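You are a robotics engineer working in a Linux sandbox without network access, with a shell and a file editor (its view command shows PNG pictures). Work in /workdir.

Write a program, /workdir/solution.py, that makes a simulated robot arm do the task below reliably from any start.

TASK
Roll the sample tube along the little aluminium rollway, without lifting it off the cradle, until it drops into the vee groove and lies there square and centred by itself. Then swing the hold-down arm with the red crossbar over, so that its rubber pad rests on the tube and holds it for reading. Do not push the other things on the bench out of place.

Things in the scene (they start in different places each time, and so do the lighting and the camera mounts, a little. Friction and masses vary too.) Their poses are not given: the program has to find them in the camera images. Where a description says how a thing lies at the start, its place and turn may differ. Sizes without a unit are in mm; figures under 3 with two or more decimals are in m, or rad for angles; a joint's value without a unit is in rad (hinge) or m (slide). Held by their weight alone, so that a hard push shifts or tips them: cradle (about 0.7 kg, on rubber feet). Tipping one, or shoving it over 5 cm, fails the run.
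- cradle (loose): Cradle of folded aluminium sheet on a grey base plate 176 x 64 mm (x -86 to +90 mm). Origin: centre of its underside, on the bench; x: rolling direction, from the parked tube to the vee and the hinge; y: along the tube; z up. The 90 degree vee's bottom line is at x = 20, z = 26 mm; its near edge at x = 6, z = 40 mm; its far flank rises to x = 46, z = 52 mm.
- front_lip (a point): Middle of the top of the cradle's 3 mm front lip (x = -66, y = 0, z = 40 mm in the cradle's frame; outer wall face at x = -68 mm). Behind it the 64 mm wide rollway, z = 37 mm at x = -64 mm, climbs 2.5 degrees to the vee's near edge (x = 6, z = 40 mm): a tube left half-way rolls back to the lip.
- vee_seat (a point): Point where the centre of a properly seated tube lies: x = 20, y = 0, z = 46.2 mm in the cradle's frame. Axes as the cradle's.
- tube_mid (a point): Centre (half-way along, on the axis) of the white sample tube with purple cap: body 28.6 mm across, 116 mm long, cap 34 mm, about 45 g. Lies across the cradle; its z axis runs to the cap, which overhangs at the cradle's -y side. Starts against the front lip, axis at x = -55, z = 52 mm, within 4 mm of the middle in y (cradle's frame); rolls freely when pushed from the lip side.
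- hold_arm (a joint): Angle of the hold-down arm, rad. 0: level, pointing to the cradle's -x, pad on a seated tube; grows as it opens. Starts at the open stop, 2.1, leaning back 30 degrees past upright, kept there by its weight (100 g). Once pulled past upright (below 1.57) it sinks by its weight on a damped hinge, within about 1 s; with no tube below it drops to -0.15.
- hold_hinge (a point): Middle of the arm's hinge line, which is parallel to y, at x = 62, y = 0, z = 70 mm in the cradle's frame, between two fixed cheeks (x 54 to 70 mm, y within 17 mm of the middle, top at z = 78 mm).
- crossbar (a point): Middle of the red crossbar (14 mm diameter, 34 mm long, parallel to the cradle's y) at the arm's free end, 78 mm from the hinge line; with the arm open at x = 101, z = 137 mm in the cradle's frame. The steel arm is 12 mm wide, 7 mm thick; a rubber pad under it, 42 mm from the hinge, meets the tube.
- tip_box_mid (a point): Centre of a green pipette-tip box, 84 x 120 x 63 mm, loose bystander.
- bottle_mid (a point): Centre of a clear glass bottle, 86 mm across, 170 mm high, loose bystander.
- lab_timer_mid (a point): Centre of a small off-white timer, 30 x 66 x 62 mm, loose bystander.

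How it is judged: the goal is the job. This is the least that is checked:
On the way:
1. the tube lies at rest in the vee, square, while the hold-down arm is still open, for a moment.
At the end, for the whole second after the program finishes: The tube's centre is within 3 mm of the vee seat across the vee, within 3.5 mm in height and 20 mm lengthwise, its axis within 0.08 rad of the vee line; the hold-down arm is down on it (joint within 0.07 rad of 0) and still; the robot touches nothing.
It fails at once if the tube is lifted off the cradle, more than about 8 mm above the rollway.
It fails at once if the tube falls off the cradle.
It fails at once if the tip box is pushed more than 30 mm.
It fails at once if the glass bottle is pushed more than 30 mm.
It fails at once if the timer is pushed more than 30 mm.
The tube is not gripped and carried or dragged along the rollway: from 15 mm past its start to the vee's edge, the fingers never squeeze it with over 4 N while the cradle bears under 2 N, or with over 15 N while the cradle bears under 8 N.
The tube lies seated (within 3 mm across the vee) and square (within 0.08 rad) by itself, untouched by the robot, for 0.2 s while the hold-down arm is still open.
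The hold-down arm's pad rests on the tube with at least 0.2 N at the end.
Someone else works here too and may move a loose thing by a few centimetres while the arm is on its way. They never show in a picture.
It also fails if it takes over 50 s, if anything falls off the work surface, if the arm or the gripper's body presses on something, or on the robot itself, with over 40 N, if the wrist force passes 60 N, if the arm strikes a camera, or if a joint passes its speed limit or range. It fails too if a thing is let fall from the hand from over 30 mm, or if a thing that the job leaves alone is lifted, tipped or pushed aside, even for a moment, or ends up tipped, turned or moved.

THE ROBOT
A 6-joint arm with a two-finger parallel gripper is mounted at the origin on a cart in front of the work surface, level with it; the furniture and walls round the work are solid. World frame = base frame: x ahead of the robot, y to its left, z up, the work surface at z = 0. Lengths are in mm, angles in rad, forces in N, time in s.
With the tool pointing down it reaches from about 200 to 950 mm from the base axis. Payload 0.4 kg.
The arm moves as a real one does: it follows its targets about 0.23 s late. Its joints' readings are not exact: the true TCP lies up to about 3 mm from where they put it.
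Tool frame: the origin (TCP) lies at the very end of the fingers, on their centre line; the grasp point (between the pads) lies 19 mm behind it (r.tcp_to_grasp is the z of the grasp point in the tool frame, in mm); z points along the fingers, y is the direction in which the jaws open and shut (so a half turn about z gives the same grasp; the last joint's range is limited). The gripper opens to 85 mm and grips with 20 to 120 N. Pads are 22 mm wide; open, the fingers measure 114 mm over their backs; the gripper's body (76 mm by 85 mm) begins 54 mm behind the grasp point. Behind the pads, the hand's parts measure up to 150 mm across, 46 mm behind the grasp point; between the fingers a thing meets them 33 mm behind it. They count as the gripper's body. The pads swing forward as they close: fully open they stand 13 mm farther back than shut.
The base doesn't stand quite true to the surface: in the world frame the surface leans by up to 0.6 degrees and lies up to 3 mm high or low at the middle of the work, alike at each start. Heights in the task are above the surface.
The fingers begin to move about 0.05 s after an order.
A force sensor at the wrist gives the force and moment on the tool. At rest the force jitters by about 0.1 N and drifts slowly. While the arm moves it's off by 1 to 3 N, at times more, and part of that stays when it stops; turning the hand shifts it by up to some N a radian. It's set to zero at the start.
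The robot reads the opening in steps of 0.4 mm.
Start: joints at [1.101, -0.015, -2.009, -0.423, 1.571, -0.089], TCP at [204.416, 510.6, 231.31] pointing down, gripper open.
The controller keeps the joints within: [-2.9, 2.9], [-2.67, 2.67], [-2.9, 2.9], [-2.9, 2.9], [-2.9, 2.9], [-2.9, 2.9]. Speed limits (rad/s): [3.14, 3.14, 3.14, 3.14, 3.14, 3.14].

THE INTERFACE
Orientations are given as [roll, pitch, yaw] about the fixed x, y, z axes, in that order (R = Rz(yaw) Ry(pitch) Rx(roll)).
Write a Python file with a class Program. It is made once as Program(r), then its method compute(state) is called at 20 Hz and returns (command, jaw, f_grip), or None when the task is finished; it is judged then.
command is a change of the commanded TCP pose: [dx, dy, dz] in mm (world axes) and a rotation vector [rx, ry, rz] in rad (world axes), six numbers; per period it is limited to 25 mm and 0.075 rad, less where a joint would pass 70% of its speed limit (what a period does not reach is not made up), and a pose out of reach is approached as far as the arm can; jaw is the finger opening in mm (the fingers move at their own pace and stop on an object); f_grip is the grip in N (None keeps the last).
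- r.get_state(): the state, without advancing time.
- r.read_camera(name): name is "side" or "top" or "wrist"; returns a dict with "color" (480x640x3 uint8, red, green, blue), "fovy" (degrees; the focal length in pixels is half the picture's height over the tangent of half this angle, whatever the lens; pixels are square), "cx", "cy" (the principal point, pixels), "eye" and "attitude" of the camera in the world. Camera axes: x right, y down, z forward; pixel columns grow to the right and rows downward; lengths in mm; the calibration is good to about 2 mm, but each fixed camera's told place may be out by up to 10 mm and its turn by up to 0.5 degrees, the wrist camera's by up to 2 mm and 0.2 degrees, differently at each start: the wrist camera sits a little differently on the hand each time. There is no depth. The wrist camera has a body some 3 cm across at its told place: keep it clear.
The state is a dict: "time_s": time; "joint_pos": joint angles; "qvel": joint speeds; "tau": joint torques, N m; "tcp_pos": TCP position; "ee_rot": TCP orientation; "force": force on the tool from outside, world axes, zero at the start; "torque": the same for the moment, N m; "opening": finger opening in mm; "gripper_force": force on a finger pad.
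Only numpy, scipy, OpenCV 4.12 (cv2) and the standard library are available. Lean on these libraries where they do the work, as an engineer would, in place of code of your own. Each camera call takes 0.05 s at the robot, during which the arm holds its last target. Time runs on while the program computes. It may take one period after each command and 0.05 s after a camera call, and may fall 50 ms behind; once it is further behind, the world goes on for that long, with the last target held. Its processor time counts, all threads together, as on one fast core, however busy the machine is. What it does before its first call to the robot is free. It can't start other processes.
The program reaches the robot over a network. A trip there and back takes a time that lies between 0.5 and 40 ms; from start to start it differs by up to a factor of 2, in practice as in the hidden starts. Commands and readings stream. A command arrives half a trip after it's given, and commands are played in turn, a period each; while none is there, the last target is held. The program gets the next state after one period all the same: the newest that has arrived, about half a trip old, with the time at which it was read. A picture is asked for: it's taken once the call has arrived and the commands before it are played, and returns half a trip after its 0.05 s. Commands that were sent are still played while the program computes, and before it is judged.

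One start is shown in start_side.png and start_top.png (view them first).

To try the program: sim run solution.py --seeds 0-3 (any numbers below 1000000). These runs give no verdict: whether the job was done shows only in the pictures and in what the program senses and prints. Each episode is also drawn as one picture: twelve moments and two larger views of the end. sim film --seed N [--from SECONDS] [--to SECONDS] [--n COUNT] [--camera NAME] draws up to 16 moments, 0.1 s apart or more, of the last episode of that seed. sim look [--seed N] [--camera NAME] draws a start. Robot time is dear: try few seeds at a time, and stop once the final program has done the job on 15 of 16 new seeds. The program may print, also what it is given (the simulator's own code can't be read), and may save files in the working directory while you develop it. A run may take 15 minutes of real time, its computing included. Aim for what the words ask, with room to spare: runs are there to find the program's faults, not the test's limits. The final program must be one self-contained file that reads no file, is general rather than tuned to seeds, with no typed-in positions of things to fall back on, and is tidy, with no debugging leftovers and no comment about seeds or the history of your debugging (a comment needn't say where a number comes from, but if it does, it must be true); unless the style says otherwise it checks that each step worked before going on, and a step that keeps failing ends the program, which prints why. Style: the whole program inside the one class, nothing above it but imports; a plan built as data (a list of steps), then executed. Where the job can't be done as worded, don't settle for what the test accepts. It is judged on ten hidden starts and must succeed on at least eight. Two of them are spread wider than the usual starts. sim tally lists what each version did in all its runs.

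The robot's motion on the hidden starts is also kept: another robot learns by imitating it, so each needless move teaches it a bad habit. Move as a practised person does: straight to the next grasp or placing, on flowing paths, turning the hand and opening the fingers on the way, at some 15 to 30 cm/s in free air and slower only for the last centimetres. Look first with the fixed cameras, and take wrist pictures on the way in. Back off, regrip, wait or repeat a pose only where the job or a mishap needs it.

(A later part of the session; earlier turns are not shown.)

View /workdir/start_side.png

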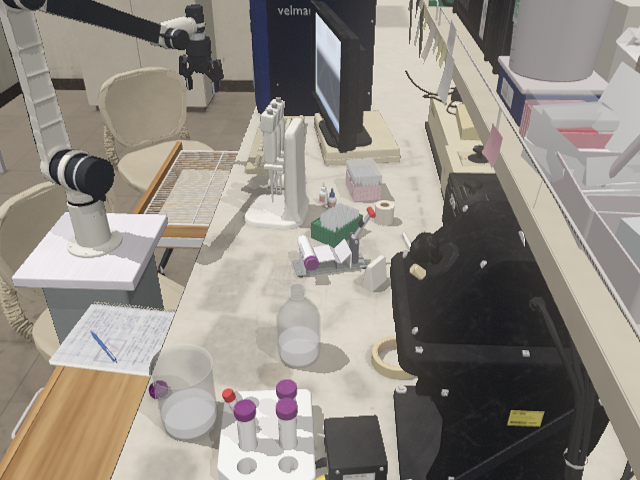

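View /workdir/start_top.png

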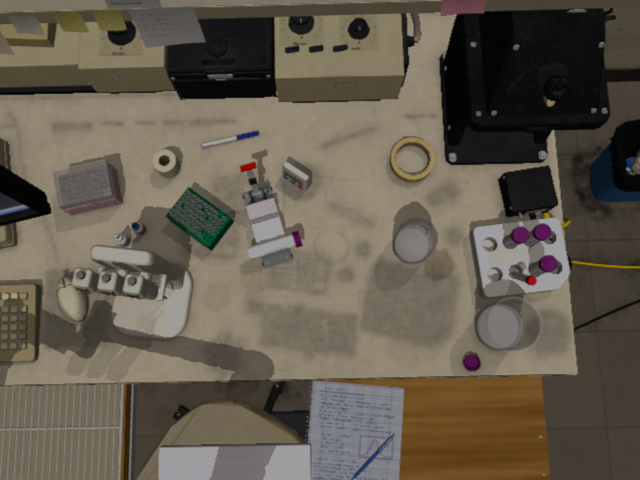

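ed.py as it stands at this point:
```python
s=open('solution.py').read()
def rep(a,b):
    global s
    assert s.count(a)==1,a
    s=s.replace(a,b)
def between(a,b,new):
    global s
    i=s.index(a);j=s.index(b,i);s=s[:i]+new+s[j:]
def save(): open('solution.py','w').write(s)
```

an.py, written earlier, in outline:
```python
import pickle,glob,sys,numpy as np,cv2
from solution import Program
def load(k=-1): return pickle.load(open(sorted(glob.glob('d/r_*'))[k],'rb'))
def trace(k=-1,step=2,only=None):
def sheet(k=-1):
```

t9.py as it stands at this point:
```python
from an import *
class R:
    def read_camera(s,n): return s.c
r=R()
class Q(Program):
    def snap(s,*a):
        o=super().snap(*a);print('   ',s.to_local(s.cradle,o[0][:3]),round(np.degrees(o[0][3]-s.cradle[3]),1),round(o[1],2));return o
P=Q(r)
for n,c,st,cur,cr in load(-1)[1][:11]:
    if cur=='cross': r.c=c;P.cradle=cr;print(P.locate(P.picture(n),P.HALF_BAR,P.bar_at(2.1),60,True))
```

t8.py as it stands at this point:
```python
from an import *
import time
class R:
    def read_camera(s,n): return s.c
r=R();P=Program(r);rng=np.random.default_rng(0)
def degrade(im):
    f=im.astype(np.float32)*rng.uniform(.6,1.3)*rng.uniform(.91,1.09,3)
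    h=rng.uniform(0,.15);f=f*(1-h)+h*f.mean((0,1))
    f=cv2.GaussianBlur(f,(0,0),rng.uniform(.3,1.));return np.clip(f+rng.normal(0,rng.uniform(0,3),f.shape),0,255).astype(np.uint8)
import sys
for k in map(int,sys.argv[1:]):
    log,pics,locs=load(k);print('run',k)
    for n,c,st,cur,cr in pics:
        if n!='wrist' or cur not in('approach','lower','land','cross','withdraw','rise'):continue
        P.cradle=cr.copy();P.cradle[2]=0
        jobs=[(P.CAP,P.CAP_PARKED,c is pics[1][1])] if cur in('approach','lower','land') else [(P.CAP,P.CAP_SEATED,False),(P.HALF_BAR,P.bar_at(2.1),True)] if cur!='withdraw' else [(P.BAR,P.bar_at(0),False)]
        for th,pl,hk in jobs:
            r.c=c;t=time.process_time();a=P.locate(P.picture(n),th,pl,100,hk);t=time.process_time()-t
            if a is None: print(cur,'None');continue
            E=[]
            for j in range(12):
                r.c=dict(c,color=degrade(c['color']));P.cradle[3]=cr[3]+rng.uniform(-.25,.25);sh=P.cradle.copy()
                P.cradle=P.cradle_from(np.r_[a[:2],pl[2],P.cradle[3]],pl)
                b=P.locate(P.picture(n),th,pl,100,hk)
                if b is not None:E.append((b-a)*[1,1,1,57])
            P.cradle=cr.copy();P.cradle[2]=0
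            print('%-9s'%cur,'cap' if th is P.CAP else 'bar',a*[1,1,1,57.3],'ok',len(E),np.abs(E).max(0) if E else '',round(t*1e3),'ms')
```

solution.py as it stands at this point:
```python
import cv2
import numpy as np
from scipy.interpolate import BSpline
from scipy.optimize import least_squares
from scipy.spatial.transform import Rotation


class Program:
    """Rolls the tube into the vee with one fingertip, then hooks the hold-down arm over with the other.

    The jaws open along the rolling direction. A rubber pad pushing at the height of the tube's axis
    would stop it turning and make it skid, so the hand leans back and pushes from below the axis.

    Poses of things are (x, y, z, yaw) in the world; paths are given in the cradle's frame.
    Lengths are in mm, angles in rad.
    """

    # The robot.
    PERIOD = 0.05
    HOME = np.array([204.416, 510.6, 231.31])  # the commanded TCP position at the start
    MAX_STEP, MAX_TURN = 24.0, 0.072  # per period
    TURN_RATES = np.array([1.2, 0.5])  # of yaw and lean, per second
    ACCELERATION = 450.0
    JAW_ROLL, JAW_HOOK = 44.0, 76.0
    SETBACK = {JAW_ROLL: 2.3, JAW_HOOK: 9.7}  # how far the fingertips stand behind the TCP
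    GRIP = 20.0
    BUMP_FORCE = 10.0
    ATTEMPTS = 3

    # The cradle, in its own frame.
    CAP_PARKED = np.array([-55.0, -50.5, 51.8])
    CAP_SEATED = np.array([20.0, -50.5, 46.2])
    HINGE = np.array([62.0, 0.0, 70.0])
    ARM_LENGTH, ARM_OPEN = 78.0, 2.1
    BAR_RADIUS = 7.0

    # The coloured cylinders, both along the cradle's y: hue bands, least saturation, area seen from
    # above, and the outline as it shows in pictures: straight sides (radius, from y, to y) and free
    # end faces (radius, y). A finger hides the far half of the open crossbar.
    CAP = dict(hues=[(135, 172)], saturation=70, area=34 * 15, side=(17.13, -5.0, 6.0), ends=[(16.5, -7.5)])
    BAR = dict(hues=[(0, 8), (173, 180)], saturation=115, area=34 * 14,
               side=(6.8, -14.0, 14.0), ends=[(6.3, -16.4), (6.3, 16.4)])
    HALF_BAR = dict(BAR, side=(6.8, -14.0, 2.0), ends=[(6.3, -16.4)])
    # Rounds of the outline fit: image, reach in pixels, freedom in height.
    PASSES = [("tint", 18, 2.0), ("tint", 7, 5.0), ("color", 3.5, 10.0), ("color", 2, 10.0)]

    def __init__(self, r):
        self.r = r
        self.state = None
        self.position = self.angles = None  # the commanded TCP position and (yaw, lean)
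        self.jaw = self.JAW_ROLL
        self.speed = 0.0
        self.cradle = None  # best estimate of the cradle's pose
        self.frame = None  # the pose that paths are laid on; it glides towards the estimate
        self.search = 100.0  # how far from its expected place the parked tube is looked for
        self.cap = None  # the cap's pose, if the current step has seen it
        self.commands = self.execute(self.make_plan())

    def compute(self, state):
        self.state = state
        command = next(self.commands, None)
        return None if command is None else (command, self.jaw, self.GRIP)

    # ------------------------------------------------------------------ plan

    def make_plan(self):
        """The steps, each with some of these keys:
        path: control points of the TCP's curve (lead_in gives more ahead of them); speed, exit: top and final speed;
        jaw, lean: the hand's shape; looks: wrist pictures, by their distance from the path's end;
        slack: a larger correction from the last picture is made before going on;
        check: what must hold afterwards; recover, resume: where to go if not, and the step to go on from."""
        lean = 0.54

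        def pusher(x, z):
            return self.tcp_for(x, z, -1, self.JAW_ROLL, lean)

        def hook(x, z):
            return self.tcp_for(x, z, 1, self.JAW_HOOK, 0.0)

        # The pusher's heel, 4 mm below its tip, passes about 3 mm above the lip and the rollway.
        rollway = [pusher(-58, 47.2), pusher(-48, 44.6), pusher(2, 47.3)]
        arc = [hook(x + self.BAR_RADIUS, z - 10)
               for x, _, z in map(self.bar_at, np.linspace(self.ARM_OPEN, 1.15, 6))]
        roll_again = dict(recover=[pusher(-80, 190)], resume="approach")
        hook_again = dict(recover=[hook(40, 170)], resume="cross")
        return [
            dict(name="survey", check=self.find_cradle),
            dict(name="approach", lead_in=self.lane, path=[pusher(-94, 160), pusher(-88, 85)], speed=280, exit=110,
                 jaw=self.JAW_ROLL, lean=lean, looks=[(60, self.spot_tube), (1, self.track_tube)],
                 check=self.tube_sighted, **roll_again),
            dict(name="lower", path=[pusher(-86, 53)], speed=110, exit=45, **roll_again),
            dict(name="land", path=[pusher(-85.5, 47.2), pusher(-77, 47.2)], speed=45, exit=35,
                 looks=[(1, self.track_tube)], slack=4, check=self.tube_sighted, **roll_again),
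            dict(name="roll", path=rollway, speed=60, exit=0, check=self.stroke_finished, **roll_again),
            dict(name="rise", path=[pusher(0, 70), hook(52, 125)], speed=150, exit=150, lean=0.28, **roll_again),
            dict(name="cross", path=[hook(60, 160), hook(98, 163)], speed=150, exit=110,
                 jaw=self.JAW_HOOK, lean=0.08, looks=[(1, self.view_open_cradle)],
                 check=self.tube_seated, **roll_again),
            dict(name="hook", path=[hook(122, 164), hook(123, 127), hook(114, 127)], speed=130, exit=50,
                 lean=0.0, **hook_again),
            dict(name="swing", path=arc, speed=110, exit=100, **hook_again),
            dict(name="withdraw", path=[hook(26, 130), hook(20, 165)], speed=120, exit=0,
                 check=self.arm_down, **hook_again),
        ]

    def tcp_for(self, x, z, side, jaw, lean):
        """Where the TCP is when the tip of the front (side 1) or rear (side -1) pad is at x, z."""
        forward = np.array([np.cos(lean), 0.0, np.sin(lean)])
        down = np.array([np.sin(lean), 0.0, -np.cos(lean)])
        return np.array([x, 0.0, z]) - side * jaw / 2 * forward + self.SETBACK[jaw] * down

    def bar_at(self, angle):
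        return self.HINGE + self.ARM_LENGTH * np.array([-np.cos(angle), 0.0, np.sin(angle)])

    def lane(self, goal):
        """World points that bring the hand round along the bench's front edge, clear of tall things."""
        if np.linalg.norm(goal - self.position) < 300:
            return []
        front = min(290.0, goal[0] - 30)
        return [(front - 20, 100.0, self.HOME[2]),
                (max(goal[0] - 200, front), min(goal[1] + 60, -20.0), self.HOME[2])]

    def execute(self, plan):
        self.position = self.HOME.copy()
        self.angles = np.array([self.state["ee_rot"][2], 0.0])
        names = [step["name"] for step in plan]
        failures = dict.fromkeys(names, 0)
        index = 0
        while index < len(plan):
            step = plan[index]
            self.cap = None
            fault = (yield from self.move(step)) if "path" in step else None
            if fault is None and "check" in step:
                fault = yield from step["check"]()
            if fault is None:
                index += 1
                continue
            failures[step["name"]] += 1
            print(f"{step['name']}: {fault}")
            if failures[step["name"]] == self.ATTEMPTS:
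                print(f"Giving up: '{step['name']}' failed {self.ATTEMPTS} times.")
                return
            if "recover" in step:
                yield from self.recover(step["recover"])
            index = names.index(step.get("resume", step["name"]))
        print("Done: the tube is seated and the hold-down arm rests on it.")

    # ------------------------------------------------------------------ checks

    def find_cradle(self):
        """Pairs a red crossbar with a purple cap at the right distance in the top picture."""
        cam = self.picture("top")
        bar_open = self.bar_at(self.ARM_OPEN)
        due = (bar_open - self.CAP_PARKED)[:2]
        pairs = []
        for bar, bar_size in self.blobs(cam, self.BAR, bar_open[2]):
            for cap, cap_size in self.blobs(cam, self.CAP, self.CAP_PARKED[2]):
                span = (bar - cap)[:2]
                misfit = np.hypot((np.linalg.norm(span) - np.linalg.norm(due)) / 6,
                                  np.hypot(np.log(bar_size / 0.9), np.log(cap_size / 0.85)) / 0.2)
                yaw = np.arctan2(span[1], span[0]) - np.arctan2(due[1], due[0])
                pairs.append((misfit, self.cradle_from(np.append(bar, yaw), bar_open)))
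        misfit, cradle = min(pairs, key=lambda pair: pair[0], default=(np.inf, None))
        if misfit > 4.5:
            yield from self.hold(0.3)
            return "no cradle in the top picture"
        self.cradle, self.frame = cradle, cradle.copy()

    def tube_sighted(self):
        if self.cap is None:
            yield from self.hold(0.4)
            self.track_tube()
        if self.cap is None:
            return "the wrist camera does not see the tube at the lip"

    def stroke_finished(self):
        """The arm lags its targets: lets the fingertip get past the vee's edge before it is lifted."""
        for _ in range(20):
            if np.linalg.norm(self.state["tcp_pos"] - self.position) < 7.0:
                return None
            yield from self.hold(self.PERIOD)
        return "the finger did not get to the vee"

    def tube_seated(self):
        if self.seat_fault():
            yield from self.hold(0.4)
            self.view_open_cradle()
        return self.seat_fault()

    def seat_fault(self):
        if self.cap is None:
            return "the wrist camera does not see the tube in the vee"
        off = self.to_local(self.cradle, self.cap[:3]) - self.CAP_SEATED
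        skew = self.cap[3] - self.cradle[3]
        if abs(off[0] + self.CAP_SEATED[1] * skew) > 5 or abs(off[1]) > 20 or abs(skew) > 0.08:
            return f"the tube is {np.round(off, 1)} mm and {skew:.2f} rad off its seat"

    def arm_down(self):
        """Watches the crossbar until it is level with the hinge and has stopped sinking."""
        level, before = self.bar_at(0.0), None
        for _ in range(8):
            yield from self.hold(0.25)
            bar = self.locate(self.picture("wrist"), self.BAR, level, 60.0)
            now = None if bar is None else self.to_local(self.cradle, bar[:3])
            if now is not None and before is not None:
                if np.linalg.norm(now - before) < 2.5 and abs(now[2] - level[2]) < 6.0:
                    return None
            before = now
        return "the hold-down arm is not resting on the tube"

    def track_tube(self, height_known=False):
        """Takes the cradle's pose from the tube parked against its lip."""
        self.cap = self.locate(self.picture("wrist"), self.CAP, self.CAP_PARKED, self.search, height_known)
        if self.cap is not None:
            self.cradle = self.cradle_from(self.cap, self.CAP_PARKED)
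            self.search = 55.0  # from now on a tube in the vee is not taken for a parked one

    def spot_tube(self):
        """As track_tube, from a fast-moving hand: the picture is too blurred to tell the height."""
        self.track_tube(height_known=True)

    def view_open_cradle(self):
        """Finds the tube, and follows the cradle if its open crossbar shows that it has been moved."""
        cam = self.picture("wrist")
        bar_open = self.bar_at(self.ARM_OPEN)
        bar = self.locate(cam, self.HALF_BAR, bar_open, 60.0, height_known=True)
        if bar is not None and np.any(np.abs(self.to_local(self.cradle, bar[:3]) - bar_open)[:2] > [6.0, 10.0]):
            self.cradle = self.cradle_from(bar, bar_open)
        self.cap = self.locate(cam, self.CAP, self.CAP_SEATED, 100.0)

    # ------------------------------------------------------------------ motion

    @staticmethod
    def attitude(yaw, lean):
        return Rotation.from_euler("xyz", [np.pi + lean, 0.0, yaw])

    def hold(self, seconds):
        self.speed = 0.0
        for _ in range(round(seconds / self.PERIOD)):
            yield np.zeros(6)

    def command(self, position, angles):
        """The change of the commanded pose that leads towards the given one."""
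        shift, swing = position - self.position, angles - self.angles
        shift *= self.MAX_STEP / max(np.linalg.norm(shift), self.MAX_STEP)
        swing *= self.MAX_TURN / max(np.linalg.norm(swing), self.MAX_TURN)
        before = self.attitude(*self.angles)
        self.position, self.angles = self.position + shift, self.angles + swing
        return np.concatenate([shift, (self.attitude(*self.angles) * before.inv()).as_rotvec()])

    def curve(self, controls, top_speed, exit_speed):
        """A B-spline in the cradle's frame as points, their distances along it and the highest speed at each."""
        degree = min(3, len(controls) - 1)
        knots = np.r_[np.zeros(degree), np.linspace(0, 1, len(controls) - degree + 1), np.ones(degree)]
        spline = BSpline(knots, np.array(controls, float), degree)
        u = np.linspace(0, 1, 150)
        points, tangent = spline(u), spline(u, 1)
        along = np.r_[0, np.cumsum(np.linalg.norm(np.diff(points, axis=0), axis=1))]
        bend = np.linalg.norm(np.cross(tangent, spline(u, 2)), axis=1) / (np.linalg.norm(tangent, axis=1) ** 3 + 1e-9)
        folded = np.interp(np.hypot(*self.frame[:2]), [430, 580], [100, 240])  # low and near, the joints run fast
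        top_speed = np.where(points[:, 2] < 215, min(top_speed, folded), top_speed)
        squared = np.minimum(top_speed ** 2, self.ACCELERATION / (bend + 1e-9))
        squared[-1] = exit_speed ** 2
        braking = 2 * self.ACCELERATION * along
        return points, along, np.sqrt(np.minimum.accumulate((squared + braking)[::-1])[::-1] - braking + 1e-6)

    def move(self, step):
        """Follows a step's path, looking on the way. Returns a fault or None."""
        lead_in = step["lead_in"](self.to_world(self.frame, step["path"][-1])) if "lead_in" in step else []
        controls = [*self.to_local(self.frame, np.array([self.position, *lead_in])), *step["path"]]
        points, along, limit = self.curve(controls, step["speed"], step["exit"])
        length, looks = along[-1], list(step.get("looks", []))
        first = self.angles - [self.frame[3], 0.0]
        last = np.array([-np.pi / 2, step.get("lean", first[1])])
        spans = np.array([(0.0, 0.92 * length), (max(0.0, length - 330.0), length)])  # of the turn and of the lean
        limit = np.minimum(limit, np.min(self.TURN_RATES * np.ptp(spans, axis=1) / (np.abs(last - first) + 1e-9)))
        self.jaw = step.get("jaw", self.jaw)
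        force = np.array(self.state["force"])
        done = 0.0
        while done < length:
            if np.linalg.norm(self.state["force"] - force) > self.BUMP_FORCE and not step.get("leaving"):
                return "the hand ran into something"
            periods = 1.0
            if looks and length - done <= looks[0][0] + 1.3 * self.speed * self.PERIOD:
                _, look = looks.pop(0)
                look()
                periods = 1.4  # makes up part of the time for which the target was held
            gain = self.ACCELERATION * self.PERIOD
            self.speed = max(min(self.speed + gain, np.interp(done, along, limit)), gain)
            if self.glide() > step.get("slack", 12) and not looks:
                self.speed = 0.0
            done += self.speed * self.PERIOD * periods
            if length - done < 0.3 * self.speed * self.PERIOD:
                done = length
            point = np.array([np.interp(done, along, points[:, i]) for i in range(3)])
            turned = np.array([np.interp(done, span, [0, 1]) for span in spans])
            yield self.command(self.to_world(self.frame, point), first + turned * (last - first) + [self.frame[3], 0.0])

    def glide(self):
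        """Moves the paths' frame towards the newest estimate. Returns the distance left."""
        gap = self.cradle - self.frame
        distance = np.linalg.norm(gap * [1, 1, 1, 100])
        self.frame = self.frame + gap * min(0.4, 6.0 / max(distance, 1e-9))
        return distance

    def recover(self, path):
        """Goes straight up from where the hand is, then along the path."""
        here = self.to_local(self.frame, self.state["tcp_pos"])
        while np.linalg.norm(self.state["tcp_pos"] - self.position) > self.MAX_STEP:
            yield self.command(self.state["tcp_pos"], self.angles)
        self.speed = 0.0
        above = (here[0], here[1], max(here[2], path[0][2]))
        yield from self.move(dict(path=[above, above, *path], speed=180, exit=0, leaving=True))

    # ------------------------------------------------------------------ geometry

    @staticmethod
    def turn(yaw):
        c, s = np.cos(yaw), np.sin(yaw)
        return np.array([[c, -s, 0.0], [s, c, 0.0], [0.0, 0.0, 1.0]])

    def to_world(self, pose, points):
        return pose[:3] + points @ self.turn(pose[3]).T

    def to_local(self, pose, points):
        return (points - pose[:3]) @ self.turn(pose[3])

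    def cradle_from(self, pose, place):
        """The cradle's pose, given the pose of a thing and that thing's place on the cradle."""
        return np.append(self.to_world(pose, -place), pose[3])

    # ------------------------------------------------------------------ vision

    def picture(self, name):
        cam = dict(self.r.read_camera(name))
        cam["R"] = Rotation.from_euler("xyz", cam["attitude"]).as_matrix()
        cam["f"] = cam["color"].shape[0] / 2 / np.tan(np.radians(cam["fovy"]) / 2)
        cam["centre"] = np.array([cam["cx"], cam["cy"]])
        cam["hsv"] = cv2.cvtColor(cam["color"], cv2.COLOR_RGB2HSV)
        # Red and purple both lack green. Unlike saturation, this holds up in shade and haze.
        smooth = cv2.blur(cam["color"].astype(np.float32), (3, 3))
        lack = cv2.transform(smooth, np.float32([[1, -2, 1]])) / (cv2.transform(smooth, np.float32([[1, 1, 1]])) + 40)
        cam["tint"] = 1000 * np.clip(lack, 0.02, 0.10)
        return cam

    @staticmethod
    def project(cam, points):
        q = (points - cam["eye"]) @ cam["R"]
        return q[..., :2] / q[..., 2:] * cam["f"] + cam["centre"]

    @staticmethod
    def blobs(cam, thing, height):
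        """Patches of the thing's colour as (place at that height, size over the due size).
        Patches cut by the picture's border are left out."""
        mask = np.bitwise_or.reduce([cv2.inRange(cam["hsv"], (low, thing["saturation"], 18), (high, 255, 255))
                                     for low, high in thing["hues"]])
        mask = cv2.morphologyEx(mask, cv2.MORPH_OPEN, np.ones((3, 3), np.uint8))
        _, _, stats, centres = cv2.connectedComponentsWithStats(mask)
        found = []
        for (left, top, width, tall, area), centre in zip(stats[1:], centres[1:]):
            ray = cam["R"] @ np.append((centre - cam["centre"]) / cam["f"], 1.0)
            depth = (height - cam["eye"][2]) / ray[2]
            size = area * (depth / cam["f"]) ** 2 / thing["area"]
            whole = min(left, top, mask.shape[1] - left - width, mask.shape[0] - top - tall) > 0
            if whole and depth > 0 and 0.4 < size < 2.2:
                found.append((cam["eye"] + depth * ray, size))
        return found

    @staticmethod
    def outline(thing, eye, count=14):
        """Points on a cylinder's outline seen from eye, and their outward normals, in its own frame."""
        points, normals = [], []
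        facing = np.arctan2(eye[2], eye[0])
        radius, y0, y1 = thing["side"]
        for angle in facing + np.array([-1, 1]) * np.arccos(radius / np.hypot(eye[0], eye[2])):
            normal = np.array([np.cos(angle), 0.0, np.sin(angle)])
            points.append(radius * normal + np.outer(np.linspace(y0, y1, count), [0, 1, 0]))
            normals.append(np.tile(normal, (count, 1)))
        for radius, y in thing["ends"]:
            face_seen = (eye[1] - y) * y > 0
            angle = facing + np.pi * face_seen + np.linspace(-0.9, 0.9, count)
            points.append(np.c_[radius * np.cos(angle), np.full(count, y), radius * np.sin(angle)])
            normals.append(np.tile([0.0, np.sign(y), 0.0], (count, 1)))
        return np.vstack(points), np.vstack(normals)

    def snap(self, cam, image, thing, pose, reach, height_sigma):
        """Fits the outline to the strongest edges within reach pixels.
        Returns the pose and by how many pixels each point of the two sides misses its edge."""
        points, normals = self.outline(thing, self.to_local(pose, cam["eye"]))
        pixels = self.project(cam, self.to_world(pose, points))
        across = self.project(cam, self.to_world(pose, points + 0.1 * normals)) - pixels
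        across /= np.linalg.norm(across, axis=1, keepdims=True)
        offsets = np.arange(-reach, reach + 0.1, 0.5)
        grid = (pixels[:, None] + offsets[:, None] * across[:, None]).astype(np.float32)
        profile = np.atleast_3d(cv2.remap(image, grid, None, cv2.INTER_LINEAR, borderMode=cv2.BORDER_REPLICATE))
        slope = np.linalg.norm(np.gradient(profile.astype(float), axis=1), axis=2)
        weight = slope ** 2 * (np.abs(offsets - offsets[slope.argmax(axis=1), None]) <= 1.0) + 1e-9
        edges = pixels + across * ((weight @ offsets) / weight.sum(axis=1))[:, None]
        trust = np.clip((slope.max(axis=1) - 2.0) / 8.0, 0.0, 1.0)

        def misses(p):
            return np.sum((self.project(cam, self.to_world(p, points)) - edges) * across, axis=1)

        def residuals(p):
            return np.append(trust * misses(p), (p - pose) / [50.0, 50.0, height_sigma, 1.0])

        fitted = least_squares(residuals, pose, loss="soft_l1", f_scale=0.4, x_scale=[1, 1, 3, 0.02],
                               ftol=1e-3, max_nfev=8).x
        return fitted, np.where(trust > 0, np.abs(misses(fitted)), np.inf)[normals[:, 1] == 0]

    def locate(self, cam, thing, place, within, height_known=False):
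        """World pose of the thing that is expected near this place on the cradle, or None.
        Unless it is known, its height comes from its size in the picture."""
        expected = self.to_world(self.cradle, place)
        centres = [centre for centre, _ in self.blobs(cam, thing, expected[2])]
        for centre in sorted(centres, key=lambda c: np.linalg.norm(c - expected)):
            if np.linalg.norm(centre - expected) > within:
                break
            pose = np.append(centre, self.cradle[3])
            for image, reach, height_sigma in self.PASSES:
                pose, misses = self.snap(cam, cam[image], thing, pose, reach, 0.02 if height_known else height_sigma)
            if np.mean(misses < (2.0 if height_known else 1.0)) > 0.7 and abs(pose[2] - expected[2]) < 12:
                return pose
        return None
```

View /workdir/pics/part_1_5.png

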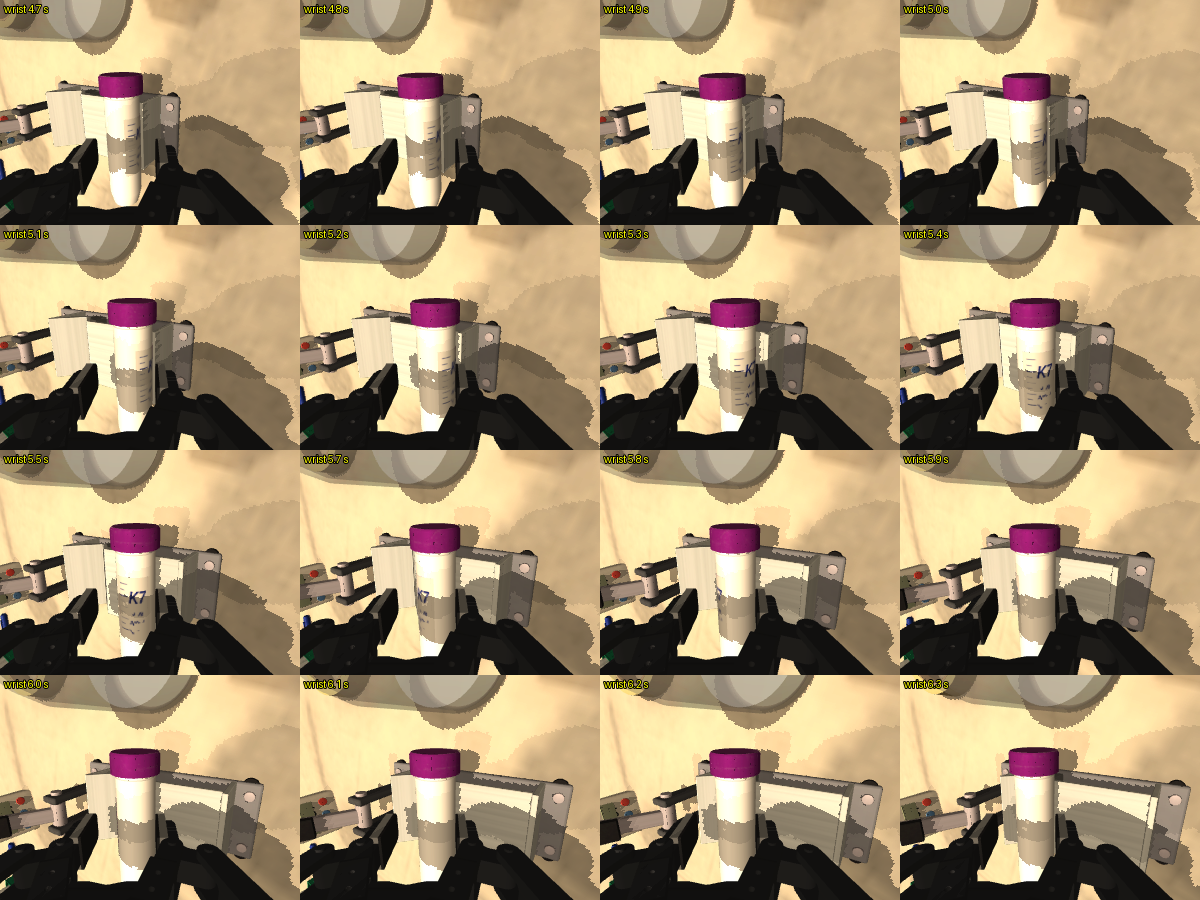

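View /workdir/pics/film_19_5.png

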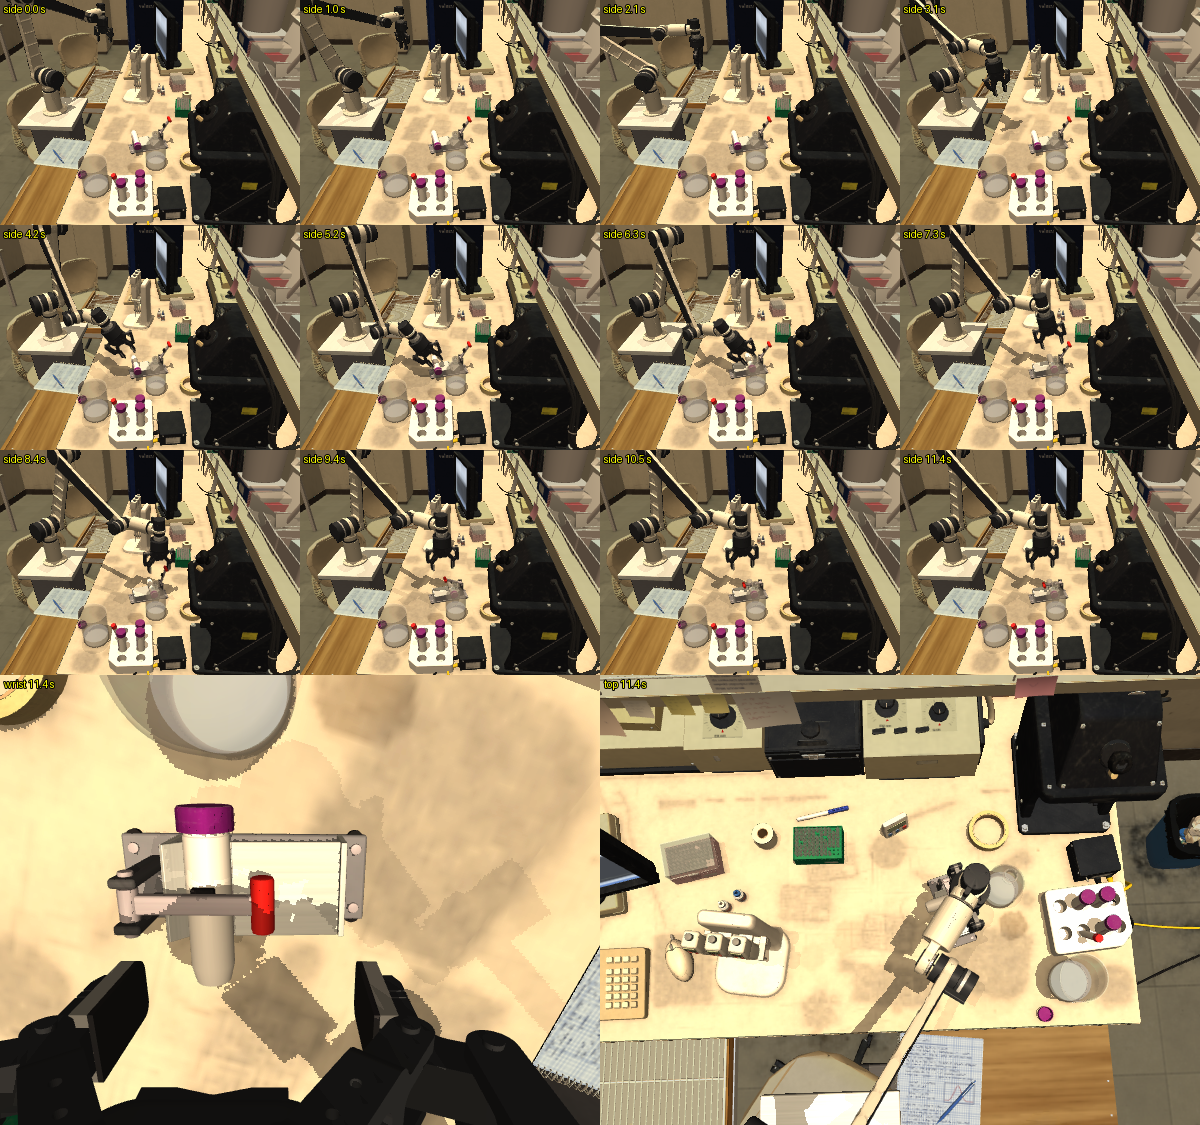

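```bash
cd /workdir; python3 - <<'E'
from ed import *
between("    # The coloured cylinders","    HALF_BAR",'''    # The coloured cylinders, both along the cradle's y: hue bands, least saturation, range of tint across
    # the edge, area seen from above, and the outline as it shows in pictures: straight sides (radius,
    # from y, to y) and free end faces (radius, y). A finger may hide the far half of the open crossbar.
    CAP = dict(hues=[(135, 172)], saturation=70, tint=(0.03, 0.11), area=34 * 15,
               side=(17.13, -5.0, 6.0), ends=[(16.5, -7.5)])
    BAR = dict(hues=[(0, 8), (173, 180)], saturation=115, tint=(0.06, 0.22), area=34 * 14,
               side=(6.8, -14.0, 14.0), ends=[(6.3, -16.4), (6.3, 16.4)])
''')
rep('''cam["tint"] = 1000 * np.clip(lack, 0.02, 0.10)''','''cam["tint"] = lack - np.median(lack[::8, ::8])''')
rep('''        expected = self.to_world(self.cradle, place)
''','''        expected = self.to_world(self.cradle, place)
        images = dict(color=cam["color"], tint=1000 * np.clip(cam["tint"], *thing["tint"]))
''')
rep("self.snap(cam, cam[image],","self.snap(cam, images[image],")
between("    def view_open_cradle","    # ------------------------------------------------------------------ motion",'''    def view_vee(self):
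        self.cap = self.locate(self.picture("wrist"), self.CAP, self.CAP_SEATED, 100.0)

''')
rep("looks=[(1, self.view_open_cradle)],\n                 check=self.tube_seated,","looks=[(1, self.view_vee)], check=self.tube_seated,")
between("    def tube_seated","    def seat_fault",'''    def tube_seated(self):
        """In doubt, looks again at rest and finds the cradle anew by its crossbar: it may have been moved."""
        if self.seat_fault():
            yield from self.hold(0.5)
            cam, bar_open = self.picture("wrist"), self.bar_at(self.ARM_OPEN)
            bar = self.locate(cam, self.HALF_BAR, bar_open, 60.0, height_known=True)
            if bar is not None:
                self.cradle = self.cradle_from(bar, bar_open)
            self.cap = self.locate(cam, self.CAP, self.CAP_SEATED, 100.0)
        return self.seat_fault()

''')
rep("abs(off[1]) > 20","abs(off[1]) > 15")
rep("    BUMP_FORCE = 10.0","    SCRAPE_FORCE, BUMP_FORCE = 2.5, 12.0")
rep('''        self.speed = 0.0
        self.cradle''','''        self.speed = 0.0
        self.lift = 0.0  # added to the paths' height once the finger has scraped
        self.cradle''')
rep("speed=60, exit=0, check=self.stroke_finished","speed=60, exit=0, skims=True, check=self.stroke_finished")
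rep("slack: a larger correction from the last picture is made before going on;","slack: a larger correction from the last picture is made before going on; skims: gives way upwards;")
between('''        force = np.array(self.state''','''            periods = 1.0''','''        force_before = np.array(self.state["force"])
        done = 0.0
        while done < length:
            force = self.state["force"] - force_before
            if np.linalg.norm(force) > self.BUMP_FORCE and not step.get("leaving"):
                return "the hand ran into something"
            if step.get("skims") and force[2] > self.SCRAPE_FORCE:
                self.lift = min(self.lift + 0.6, 4.0)
''')
rep("        gap = self.cradle - self.frame\n","        gap = self.cradle + [0.0, 0.0, self.lift, 0.0] - self.frame\n")
save()
E
OMP_NUM_THREADS=1 python3 t8.py -1 -2 -3 -4 -5 -7 -10| grep -v "withdraw None" | grep -v "cross     bar"
cat solution.py hooks.py > dbg.py; cat >> dbg.py <<'E'
    n=0;m=0
    def find_cradle(s):
        f=yield from super().find_cradle()
        s.cradle+=[35,-35,0,.2];s.frame=s.cradle.copy();return f
    def track_tube(s,height_known=False):
        super().track_tube(height_known)
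        if height_known: s.cradle+=[-25,25,0,0]
        if s.cur=='land': s.cradle[2]-=3.5
    def stroke_finished(s):
        f=yield from super().stroke_finished()
        print('lift',s.lift);return f
    def tube_seated(s):
        f=yield from super().tube_seated()
        s.m+=1
        if s.m==1: s.cradle[:3]=s.to_world(s.cradle,np.array([0,45.,0]))
        return f
E
sim run dbg.py --seeds 105; python3 -c "
from an import *
trace(step=2,only=['lower','land','roll'])"
```

```text
run -1
approach  cap [ 529.86 -366.09   51.8    17.18] ok 12 [0.03 0.03 0.   0.17] 22 ms
approach  cap [ 526.9  -366.33   56.15   17.41] ok 12 [0.16 0.09 0.31 0.06] 13 ms
land      cap [ 526.76 -365.86   55.93   17.64] ok 12 [0.12 0.08 0.11 0.12] 15 ms
cross     cap [ 599.05 -342.32   50.26   17.45] ok 12 [0.06 0.06 0.43 0.07] 15 ms
withdraw  bar [ 550.25 -307.86   74.81   17.41] ok 12 [0.03 0.12 0.41 0.22] 14 ms
withdraw  bar [ 550.22 -307.82   74.62   17.07] ok 12 [0.06 0.4  1.18 0.14] 16 ms
run -2
approach  cap [ 480.36 -235.75   51.8    -4.24] ok 12 [0.35 0.04 0.   0.2 ] 17 ms
approach  cap [ 476.09 -235.66   58.65   -3.96] ok 12 [0.36 0.02 0.53 0.22] 18 ms
land      cap [ 476.68 -235.3    57.13   -3.62] ok 12 [0.27 2.76 0.42 0.88] 17 ms
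cross     cap [ 552.67 -239.31   52.82   -3.57] ok 12 [0.05 0.03 0.24 0.16] 18 ms
withdraw  bar [ 520.32 -186.29   76.71   -4.09] ok 11 [0.04 0.14 0.41 0.25] 13 ms
withdraw  bar [ 520.33 -186.29   76.65   -4.05] ok 11 [0.09 0.19 0.69 0.24] 15 ms
run -3
approach  cap [ 472.31 -190.93   51.8   -19.53] ok 12 [0.3  0.45 0.   1.51] 16 ms
approach  cap [ 471.14 -190.19   53.92  -20.83] ok 11 [0.88 0.11 1.38 0.2 ] 15 ms
land      cap [ 468.56 -189.66   55.62  -20.59] ok 12 [0.22 1.06 0.29 4.44] 17 ms
cross     cap [ 541.54 -215.62   47.99  -20.28] ok 11 [0.49 0.1  2.28 0.26] 14 ms
withdraw  bar [ 524.01 -156.24   75.68  -20.64] ok 1 [0.02 0.02 0.06 0.12] 13 ms
withdraw  bar [ 523.94 -156.36   76.07  -20.66] ok 5 [0.06 0.07 0.25 0.11] 15 ms
run -4
approach  cap [ 420.1  -346.89   51.8    -3.89] ok 12 [0.22 0.05 0.   0.36] 12 ms
approach  cap [ 416.71 -346.24   57.82   -3.89] ok 12 [0.28 0.03 0.67 0.16] 14 ms
land      cap [ 416.54 -345.81   57.14   -3.88] ok 10 [0.17 0.06 0.22 0.15] 14 ms
cross     cap [ 492.99 -350.3    52.64   -3.77] ok 11 [0.24 0.09 1.21 0.34] 15 ms
withdraw  bar [ 460.7  -293.58   76.02   -4.59] ok 12 [0.4  1.37 3.11 0.64] 17 ms
withdraw  bar [ 460.68 -293.72   76.34   -4.43] ok 10 [0.09 0.1  0.27 0.62] 15 ms
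run -5
approach  cap [ 512.22 -120.04   51.8     4.34] ok 12 [0.08 0.02 0.   0.07] 12 ms
approach  cap [ 509.35 -120.33   56.34    4.85] ok 12 [0.33 0.08 0.6  0.18] 15 ms
land      cap [ 508.61 -120.27   56.63    5.05] ok 12 [0.14 0.04 0.16 0.27] 15 ms
cross     cap [ 584.59 -112.64   51.53    4.76] ok 12 [0.07 0.05 0.48 0.14] 14 ms
withdraw  bar [544.71 -68.82  75.72   4.74] ok 9 [0.17 0.16 0.5  0.38] 15 ms
run -7
approach  cap [ 392.94 -422.16   51.8    18.86] ok 12 [0.8  2.24 0.   2.71] 15 ms
approach  cap [ 391.18 -421.31   55.14   22.77] ok 12 [0.31 0.39 1.1  0.68] 15 ms
land      cap [ 391.13 -420.34   55.02   23.25] ok 12 [0.32 0.17 0.5  0.26] 15 ms
cross     cap [ 461.88 -390.34   47.57   22.94] ok 12 [0.35 0.38 2.95 0.29] 14 ms
withdraw  bar [ 407.59 -357.73   74.76   23.09] ok 12 [0.03 0.1  0.35 0.21] 16 ms
withdraw  bar [ 407.62 -357.77   74.9    23.03] ok 12 [0.03 0.18 0.51 0.21] 17 ms
run -10
approach  cap [476.45 -23.64  51.8    5.56] ok 12 [0.2  0.15 0.   0.84] 17 ms
approach  cap [474.22 -24.58  56.23   5.55] ok 12 [0.3  0.1  0.57 0.3 ] 16 ms
land      cap [473.87 -24.49  56.07   5.45] ok 12 [0.18 1.88 0.28 0.47] 15 ms
cross     cap [550.01 -17.72  50.5    5.52] ok 12 [0.18 0.09 0.94 0.15] 14 ms
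withdraw  bar [509.18  29.66  74.17   5.29] ok 11 [0.05 0.14 0.54 0.41] 14 ms
withdraw  bar [509.22  29.58  74.35   5.01] ok 12 [0.04 0.13 0.47 0.41] 14 ms
seed 105: ran (18.19 s)
  peaks (forces smoothed over 0.04 s; joint_speed as a share of its limit): {'wrist_N': 9.35, 'joint_speed': 0.45}
  printed:
    3.21 approach cap tcp [-131.   43.  181.] ('off', [-46.7, 39.8, 0.0], -11.0, 'z', 51.8)
    3.57 approach cap tcp [-27. -50. 138.] ('off', [21.7, -25.6, 3.7], -0.7, 'z', 55.5)
    4.43 land cap tcp [-67.  -3.  66.] ('off', [0.2, 0.9, -0.6], 0.3, 'z', 54.9)
    lift 4.0
    7.14 cross cap tcp [ 28.  -0. 135.] ('off', [-41.1, -0.2, 11.1], 0.2, 'z', 56.9)
    7.76 cross bar tcp [ 59.   0. 157.] ('off', [33.9, 7.2, 0.0], 1.9, 'z', 137.0)
    7.76 cross cap tcp [ 25.  -4. 157.] ('off', [-79.1, -2.2, 10.4], -1.4, 'z', 56.2)
    cross: the tube is [-79.1  -2.2  10.4] mm and -0.02 rad off its seat
    9.87 approach cap tcp [-62.  -0. 187.] ('off', [-3.9, -47.6, 0.0], 2.8, 'z', 51.4)
    10.43 approach cap tcp [-59.   3. 129.] ('off', [21.0, -26.5, 4.4], -4.0, 'z', 55.9)
    11.44 land cap tcp [-66.  -0.  70.] ('off', [-1.0, 0.1, 0.3], 0.1, 'z', 56.1)
    lift 4.0
    14.06 cross cap tcp [ 28.  -0. 135.] ('off', [1.9, 1.0, 4.5], -0.1, 'z', 51.5)
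    16.22 withdraw bar tcp [-18.  -0. 156.] None
    16.52 withdraw bar tcp [-19.   0. 158.] ('off', [2.0, 3.1, 3.9], -0.5, 'z', 74.7)
    16.83 withdraw bar tcp [-18.   0. 159.] ('off', [2.0, 3.1, 4.0], -0.4, 'z', 74.8)
    Done: the tube is seated and the hold-down arm rests on it.
    cradle [ 5.3741e+02 -1.3077e+02  8.2000e-01  3.0000e-02]
seed 105 drawn, picture: /workdir/pics/film_20_105.png
1 run
3.88 lower    [-57.5 -12.  105.3] v  77 [-0.61 -1.    0.27]
3.98 lower    [-61.8  -8.7 102.4] v  62 [-0.53 -0.89  0.7 ]
4.08 lower    [-64.2  -5.9  97.6] v  61 [-0.55 -0.86  0.78]
4.18 lower    [-65.4  -4.5  90.1] v  77 [-0.53 -1.37  0.56]
4.28 land     [-65.9  -4.   81.4] v  88 [-0.21 -0.21  0.29]
4.38 land     [-66.9  -3.6  73.6] v  78 [ 0.47 -0.51  0.21]
4.54 land     [-65.   -3.1  65.7] v  52 [ 0.34 -0.75 -0.15]
4.64 roll     [-62.6  -2.4  62.9] v  37 [-0.23 -0.4  -0.13]
4.74 roll     [-60.2  -1.5  60.4] v  36 [-0.16 -1.03 -0.1 ]
4.84 roll     [-56.5  -0.8  58.7] v  42 [-0.65 -0.65 -0.08]
4.94 roll     [-51.5  -0.5  57.8] v  50 [-0.53 -0.86  0.26]
5.04 roll     [-45.9  -0.3  57.4] v  56 [-0.38 -0.18 -0.18]
5.14 roll     [-40.8  -0.3  56.4] v  52 [-6.97  0.16  4.21]
5.24 roll     [-35.3  -0.5  56.4] v  55 [-7.09 -0.76  6.5 ]
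5.34 roll     [-29.5  -0.7  56.4] v  59 [-7.29 -0.84  5.86]
5.44 roll     [-23.6  -0.6  56.5] v  58 [-6.7  -0.99  4.06]
5.54 roll     [-17.9  -0.4  56.6] v  57 [-4.69 -1.39  1.09]
5.64 roll     [-11.8  -0.2  57.3] v  62 [-3.98 -0.52  0.4 ]
5.74 roll     [-4.3  0.2 59.1] v  77 [ 0.05 -0.48  0.29]
5.84 roll     [ 1.9  0.2 59.7] v  62 [-0.21 -0.81 -0.36]
5.94 roll     [ 7.7  0.1 60. ] v  58 [-0.8  -0.55 -0.36]
6.04 roll     [13.4 -0.1 60.3] v  57 [-0.94 -0.31  0.07]
10.89 lower    [-50.8  11.1 105.9] v  83 [ 0.16 -0.35 -0.14]
10.99 lower    [-45.5   6.4 104.6] v  72 [-0.64 -0.19  0.59]
11.09 lower    [-41.7   3.4 100.4] v  64 [-0.53  0.19  0.17]
11.19 lower    [-39.3   1.7  93.1] v  79 [ 0.2  -0.28  0.74]
11.29 land     [-37.8   0.7  84.5] v  89 [ 0.08 -0.57 -0.16]
11.39 land     [-36.8   0.   77.2] v  73 [-0.35 -0.48  0.88]
11.56 roll     [-33.7  -0.7  69.5] v  50 [ 0.19 -0.68  0.2 ]
11.66 roll     [-31.1  -0.6  67. ] v  36 [-0.18 -1.01  0.06]
11.76 roll     [-27.4  -0.3  64.9] v  42 [ 0.15 -0.55 -0.01]
11.86 roll     [-22.7  -0.1  63.5] v  50 [-0.01 -0.6  -0.55]
11.96 roll     [-17.1   0.   63. ] v  55 [ 0.08 -1.18 -0.34]
12.06 roll     [-11.5   0.3  62.2] v  57 [-0.05 -0.21 -0.16]
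12.16 roll     [-5.8  0.4 61.6] v  58 [-0.29 -0.57 -0.87]
12.26 roll     [ 0.1  0.6 61.1] v  59 [-0.82 -0.67  0.55]
12.36 roll     [ 6.   0.7 60.9] v  59 [-0.47 -0.79 -0.28]
12.46 roll     [12.   0.7 60.8] v  60 [ 0.11 -0.45 -0.62]
12.56 roll     [18.   0.8 60.8] v  60 [-0.58 -1.01 -0.11]
12.66 roll     [23.9  0.9 60.8] v  60 [-0.34 -0.7  -0.38]
12.76 roll     [29.9  1.  61. ] v  60 [-0.89 -0.42  0.33]
12.86 roll     [35.9  1.1 61.2] v  60 [-0.01 -0.96 -0.06]
12.96 roll     [41.8  1.2 61.4] v  59 [-0.39 -0.51 -0.11]
```

```bash
cd /workdir; python3 - <<'E'
from ed import *
rep("    SCRAPE_FORCE, BUMP_FORCE = 2.5, 12.0","    SCRAPE_FORCE, BUMP_FORCE = 4.0, 10.0")
rep("; skims: gives way upwards;",";\n        skims: passes close over the cradle, so stops at a light touch and goes higher next time;")
between('''            force = self.state["force"] - force_before''','''            periods = 1.0''','''            force = np.linalg.norm(self.state["force"] - force_before)
            if step.get("skims") and force > self.SCRAPE_FORCE:
                self.lift += 2.0
                return "the finger scraped the cradle"
            if force > self.BUMP_FORCE and not step.get("leaving"):
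                return "the hand ran into something"
''')
between('''        """Goes straight up''','''        above = (''','''        """Stops where the hand is, goes straight up, then along the path."""
        stop = np.array(self.state["tcp_pos"])
        while np.linalg.norm(stop - self.position) > 1.0:
            yield self.command(stop, self.angles)
        self.speed = 0.0
        here = self.to_local(self.frame, stop)
''')
rep("[pusher(-85.5, 47.2), pusher(-77, 47.2)]","[pusher(-85.5, 48), pusher(-77, 48)]")
rep("[pusher(-58, 47.2), pusher(-48, 44.6), pusher(2, 47.3)]","[pusher(-58, 48.2), pusher(-48, 44.8), pusher(2, 47.7)]")
rep("passes about 3 mm","passes 3 to 4 mm")
save()
E
cat > t9.py <<'E'
exec(open('t8.py').read().split('import sys')[0])
class Q(Program):
    def snap(s,*a):
        o=super().snap(*a);s.last=o;return o
P=Q(r);n,c,st,cur,cr=load(-4)[1][-1];P.cradle=cr;print(cr)
for j in range(8):
    r.c=dict(c,color=degrade(c['color']) if j else c['color']);cam=P.picture(n);P.last=None
    print(P.blobs(cam,P.BAR,74),P.locate(cam,P.BAR,P.bar_at(0),60),P.last and P.last[1].round(1))
    if j==0:
        x,y=P.project(cam,P.last[0][:3]).astype(int);print(c['color'][y,x-14:x+15:2].tolist())
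E
python3 t9.py
```

```text
[ 537.79 -161.63    3.79   -0.36]
[(array([ 524.73, -155.48,   74.  ]), np.float64(0.8909233509656248))] [ 523.96 -156.36   76.02   -0.36] [0.4 0.4 0.9 0.2 0.2 0.9 0.6 0.5 0.6 0.5 0.2 0.  0.1 0.2 0.  0.1 0.1 0.1 0.7 0.1 0.2 0.  0.  0.  0.2 0.2 0.2 0.3]
[[130, 122, 115], [119, 102, 94], [107, 40, 38], [117, 41, 38], [122, 42, 39], [130, 47, 43], [134, 50, 46], [132, 46, 43], [125, 45, 42], [115, 39, 37], [110, 41, 38], [98, 38, 34], [87, 37, 35], [74, 35, 34], [77, 67, 66]]
[(array([ 524.73, -155.36,   74.  ]), np.float64(0.8634878446760824))] None [1.2 1.2 0.8 0.7 0.1 0.  0.3 0.4 0.5 1.1 1.6 1.2 1.4 1.4 1.5 1.5 1.9 1.5 1.1 1.7 1.2 1.6 1.1 0.7 0.6 0.5 0.5 0.4]
[(array([ 524.63, -155.68,   74.  ]), np.float64(0.8970423983986663))] [ 524.   -156.32   75.91   -0.36] [0.3 0.4 0.9 0.1 0.2 0.9 0.6 0.6 0.6 0.5 0.1 0.  0.1 0.3 0.  0.  0.  0.1 0.1 0.1 0.2 0.1 0.1 0.  0.2 0.2 0.2 0.3]
[(array([ 524.81, -155.35,   74.  ]), np.float64(0.8527164975570706))] None [1.2 0.4 1.  0.7 0.3 0.  0.  0.5 0.3 1.2 1.3 1.4 1.5 1.8 2.  1.8 1.4 1.5 1.5 1.7 1.2 1.6 1.1 0.7 0.6 0.5 0.6 0.1]
[(array([ 524.75, -155.16,   74.  ]), np.float64(0.8584788245718994))] None [1.2 1.1 0.8 0.3 0.1 0.  0.3 0.4 0.4 1.2 1.3 1.2 1.4 1.6 1.7 1.6 1.8 1.4 1.3 1.3 1.2 1.2 1.  0.7 0.6 0.5 0.4 0.3]
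[(array([ 524.64, -155.44,   74.  ]), np.float64(0.8692780591338212))] None [1.2 1.3 0.5 0.5 0.1 0.  0.4 0.4 0.5 1.2 1.3 1.3 1.5 1.8 1.  1.6 1.8 1.8 1.2 1.2 1.2 1.2 1.1 0.6 0.6 0.5 0.4 0.3]
[(array([ 525.02, -155.24,   74.  ]), np.float64(0.7838542794104721))] None [1.5 1.5 1.2 0.5 0.4 0.4 0.5 0.5 0.5 1.1 1.3 1.1 1.2 1.2 1.1 0.6 0.7 1.1 0.7 1.5 0.7 0.6 0.7 0.6 0.5 0.9 0.5 0.4]
[(array([ 524.85, -155.24,   74.  ]), np.float64(0.8240740315591123))] None [1.4 1.6 1.2 1.1 0.1 0.2 0.5 0.4 0.5 1.2 1.2 1.2 1.3 1.5 1.3 0.9 1.1 1.2 1.1 1.6 1.1 0.7 0.7 0.7 0.6 0.5 0.5 0.3]
```

```bash
cd /workdir; python3 - <<'E'
from ed import *
rep('''            if np.mean(misses < (2.0 if height_known else 1.0)) > 0.7 and''','''            tolerance = 1.0 if thing is self.CAP and not height_known else 2.0  # the finger's height hangs on the cap
            if np.mean(misses < tolerance) > 0.7 and''')
save()
E
OMP_NUM_THREADS=1 python3 t8.py -3 -4 -5 -6| grep "withdraw  bar"
cat solution.py hooks.py > dbg.py; cat >> dbg.py <<'E'
    m=0
    def track_tube(s,height_known=False):
        super().track_tube(height_known)
        if s.cur=='land': s.cradle[2]-=4
    def tube_seated(s):
        f=yield from super().tube_seated()
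        s.m+=1
        if s.m==1: s.cradle[:3]=s.to_world(s.cradle,np.array([0,45.,0]))
        return f
E
sim run dbg.py --seeds 105
```

```text
withdraw  bar [ 520.32 -186.29   76.71   -4.09] ok 11 [0.03 0.13 0.37 0.23] 15 ms
withdraw  bar [ 520.33 -186.29   76.65   -4.05] ok 11 [0.08 0.15 0.51 0.27] 14 ms
withdraw  bar [ 524.01 -156.24   75.68  -20.64] ok 7 [ 3.89  5.69 15.92  1.29] 13 ms
withdraw  bar [ 523.94 -156.36   76.07  -20.66] ok 8 [ 4.43  6.5  18.04  1.09] 17 ms
withdraw  bar [ 460.7  -293.58   76.02   -4.59] ok 12 [0.18 0.15 0.52 0.78] 15 ms
withdraw  bar [ 460.68 -293.72   76.34   -4.43] ok 12 [0.04 0.14 0.34 0.44] 17 ms
withdraw  bar [544.71 -68.82  75.72   4.74] ok 12 [0.12 0.14 0.54 0.46] 13 ms
withdraw  bar [544.78 -68.82  75.64   4.9 ] ok 12 [0.04 0.14 0.44 0.35] 15 ms
seed 105: ran (20.77 s)
  peaks (forces smoothed over 0.04 s; joint_speed as a share of its limit): {'wrist_N': 8.57, 'joint_speed': 0.46}
  printed:
    3.11 approach cap tcp [-121.   25.  182.] ('off', [-7.5, -16.0, 0.0], -0.5, 'z', 51.8)
    3.47 approach cap tcp [-78.  12. 139.] ('off', [-2.9, 0.2, 3.9], 0.3, 'z', 55.7)
    4.08 land cap tcp [-67.  -2.  68.] ('off', [-0.7, 0.7, -0.2], 0.3, 'z', 55.5)
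    roll: the finger scraped the cradle
    6.44 approach cap tcp [-60.   1. 193.] ('off', [8.7, -1.0, 0.0], 1.0, 'z', 51.5)
    6.81 approach cap tcp [-71.   0. 149.] ('off', [-1.8, 0.2, 4.1], -0.6, 'z', 55.6)
    7.42 land cap tcp [-68.  -1.  69.] ('off', [-0.3, 0.6, 0.0], -0.1, 'z', 55.6)
    10.03 cross cap tcp [ 28.  -0. 133.] ('off', [1.4, 1.0, 5.6], -0.4, 'z', 51.6)
    12.59 withdraw bar tcp [-18.   0. 153.] None
    12.91 withdraw bar tcp [-19.   0. 156.] None
    13.22 withdraw bar tcp [-18.   0. 157.] None
    13.53 withdraw bar tcp [-18.   0. 157.] None
    13.83 withdraw bar tcp [-18.   0. 157.] None
    14.14 withdraw bar tcp [-18.   0. 157.] None
    14.45 withdraw bar tcp [-18.  -0. 157.] None
    14.76 withdraw bar tcp [-18.  -0. 157.] None
    withdraw: the hold-down arm is not resting on the tube
    15.72 cross cap tcp [ 24.  -0. 157.] ('off', [2.5, -43.8, 2.7], -0.2, 'z', 48.7)
    16.32 cross bar tcp [ 59.   0. 155.] ('off', [4.2, -41.9, 0.0], -0.9, 'z', 137.2)
    16.32 cross cap tcp [ 55.  41. 155.] ('off', [-1.6, -3.2, 4.7], 0.6, 'z', 50.7)
    18.78 withdraw bar tcp [-18.  -0. 154.] None
    19.09 withdraw bar tcp [-19.   0. 156.] ('off', [-2.7, -1.4, 4.9], 0.7, 'z', 74.8)
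    19.41 withdraw bar tcp [-18.   0. 157.] ('off', [-2.7, -1.5, 5.0], 0.7, 'z', 74.8)
    Done: the tube is seated and the hold-down arm rests on it.
    cradle [ 5.1881e+02 -1.2761e+02 -1.8000e-01  1.0000e-02]
seed 105 drawn, picture: /workdir/pics/film_21_105.png
1 run
```

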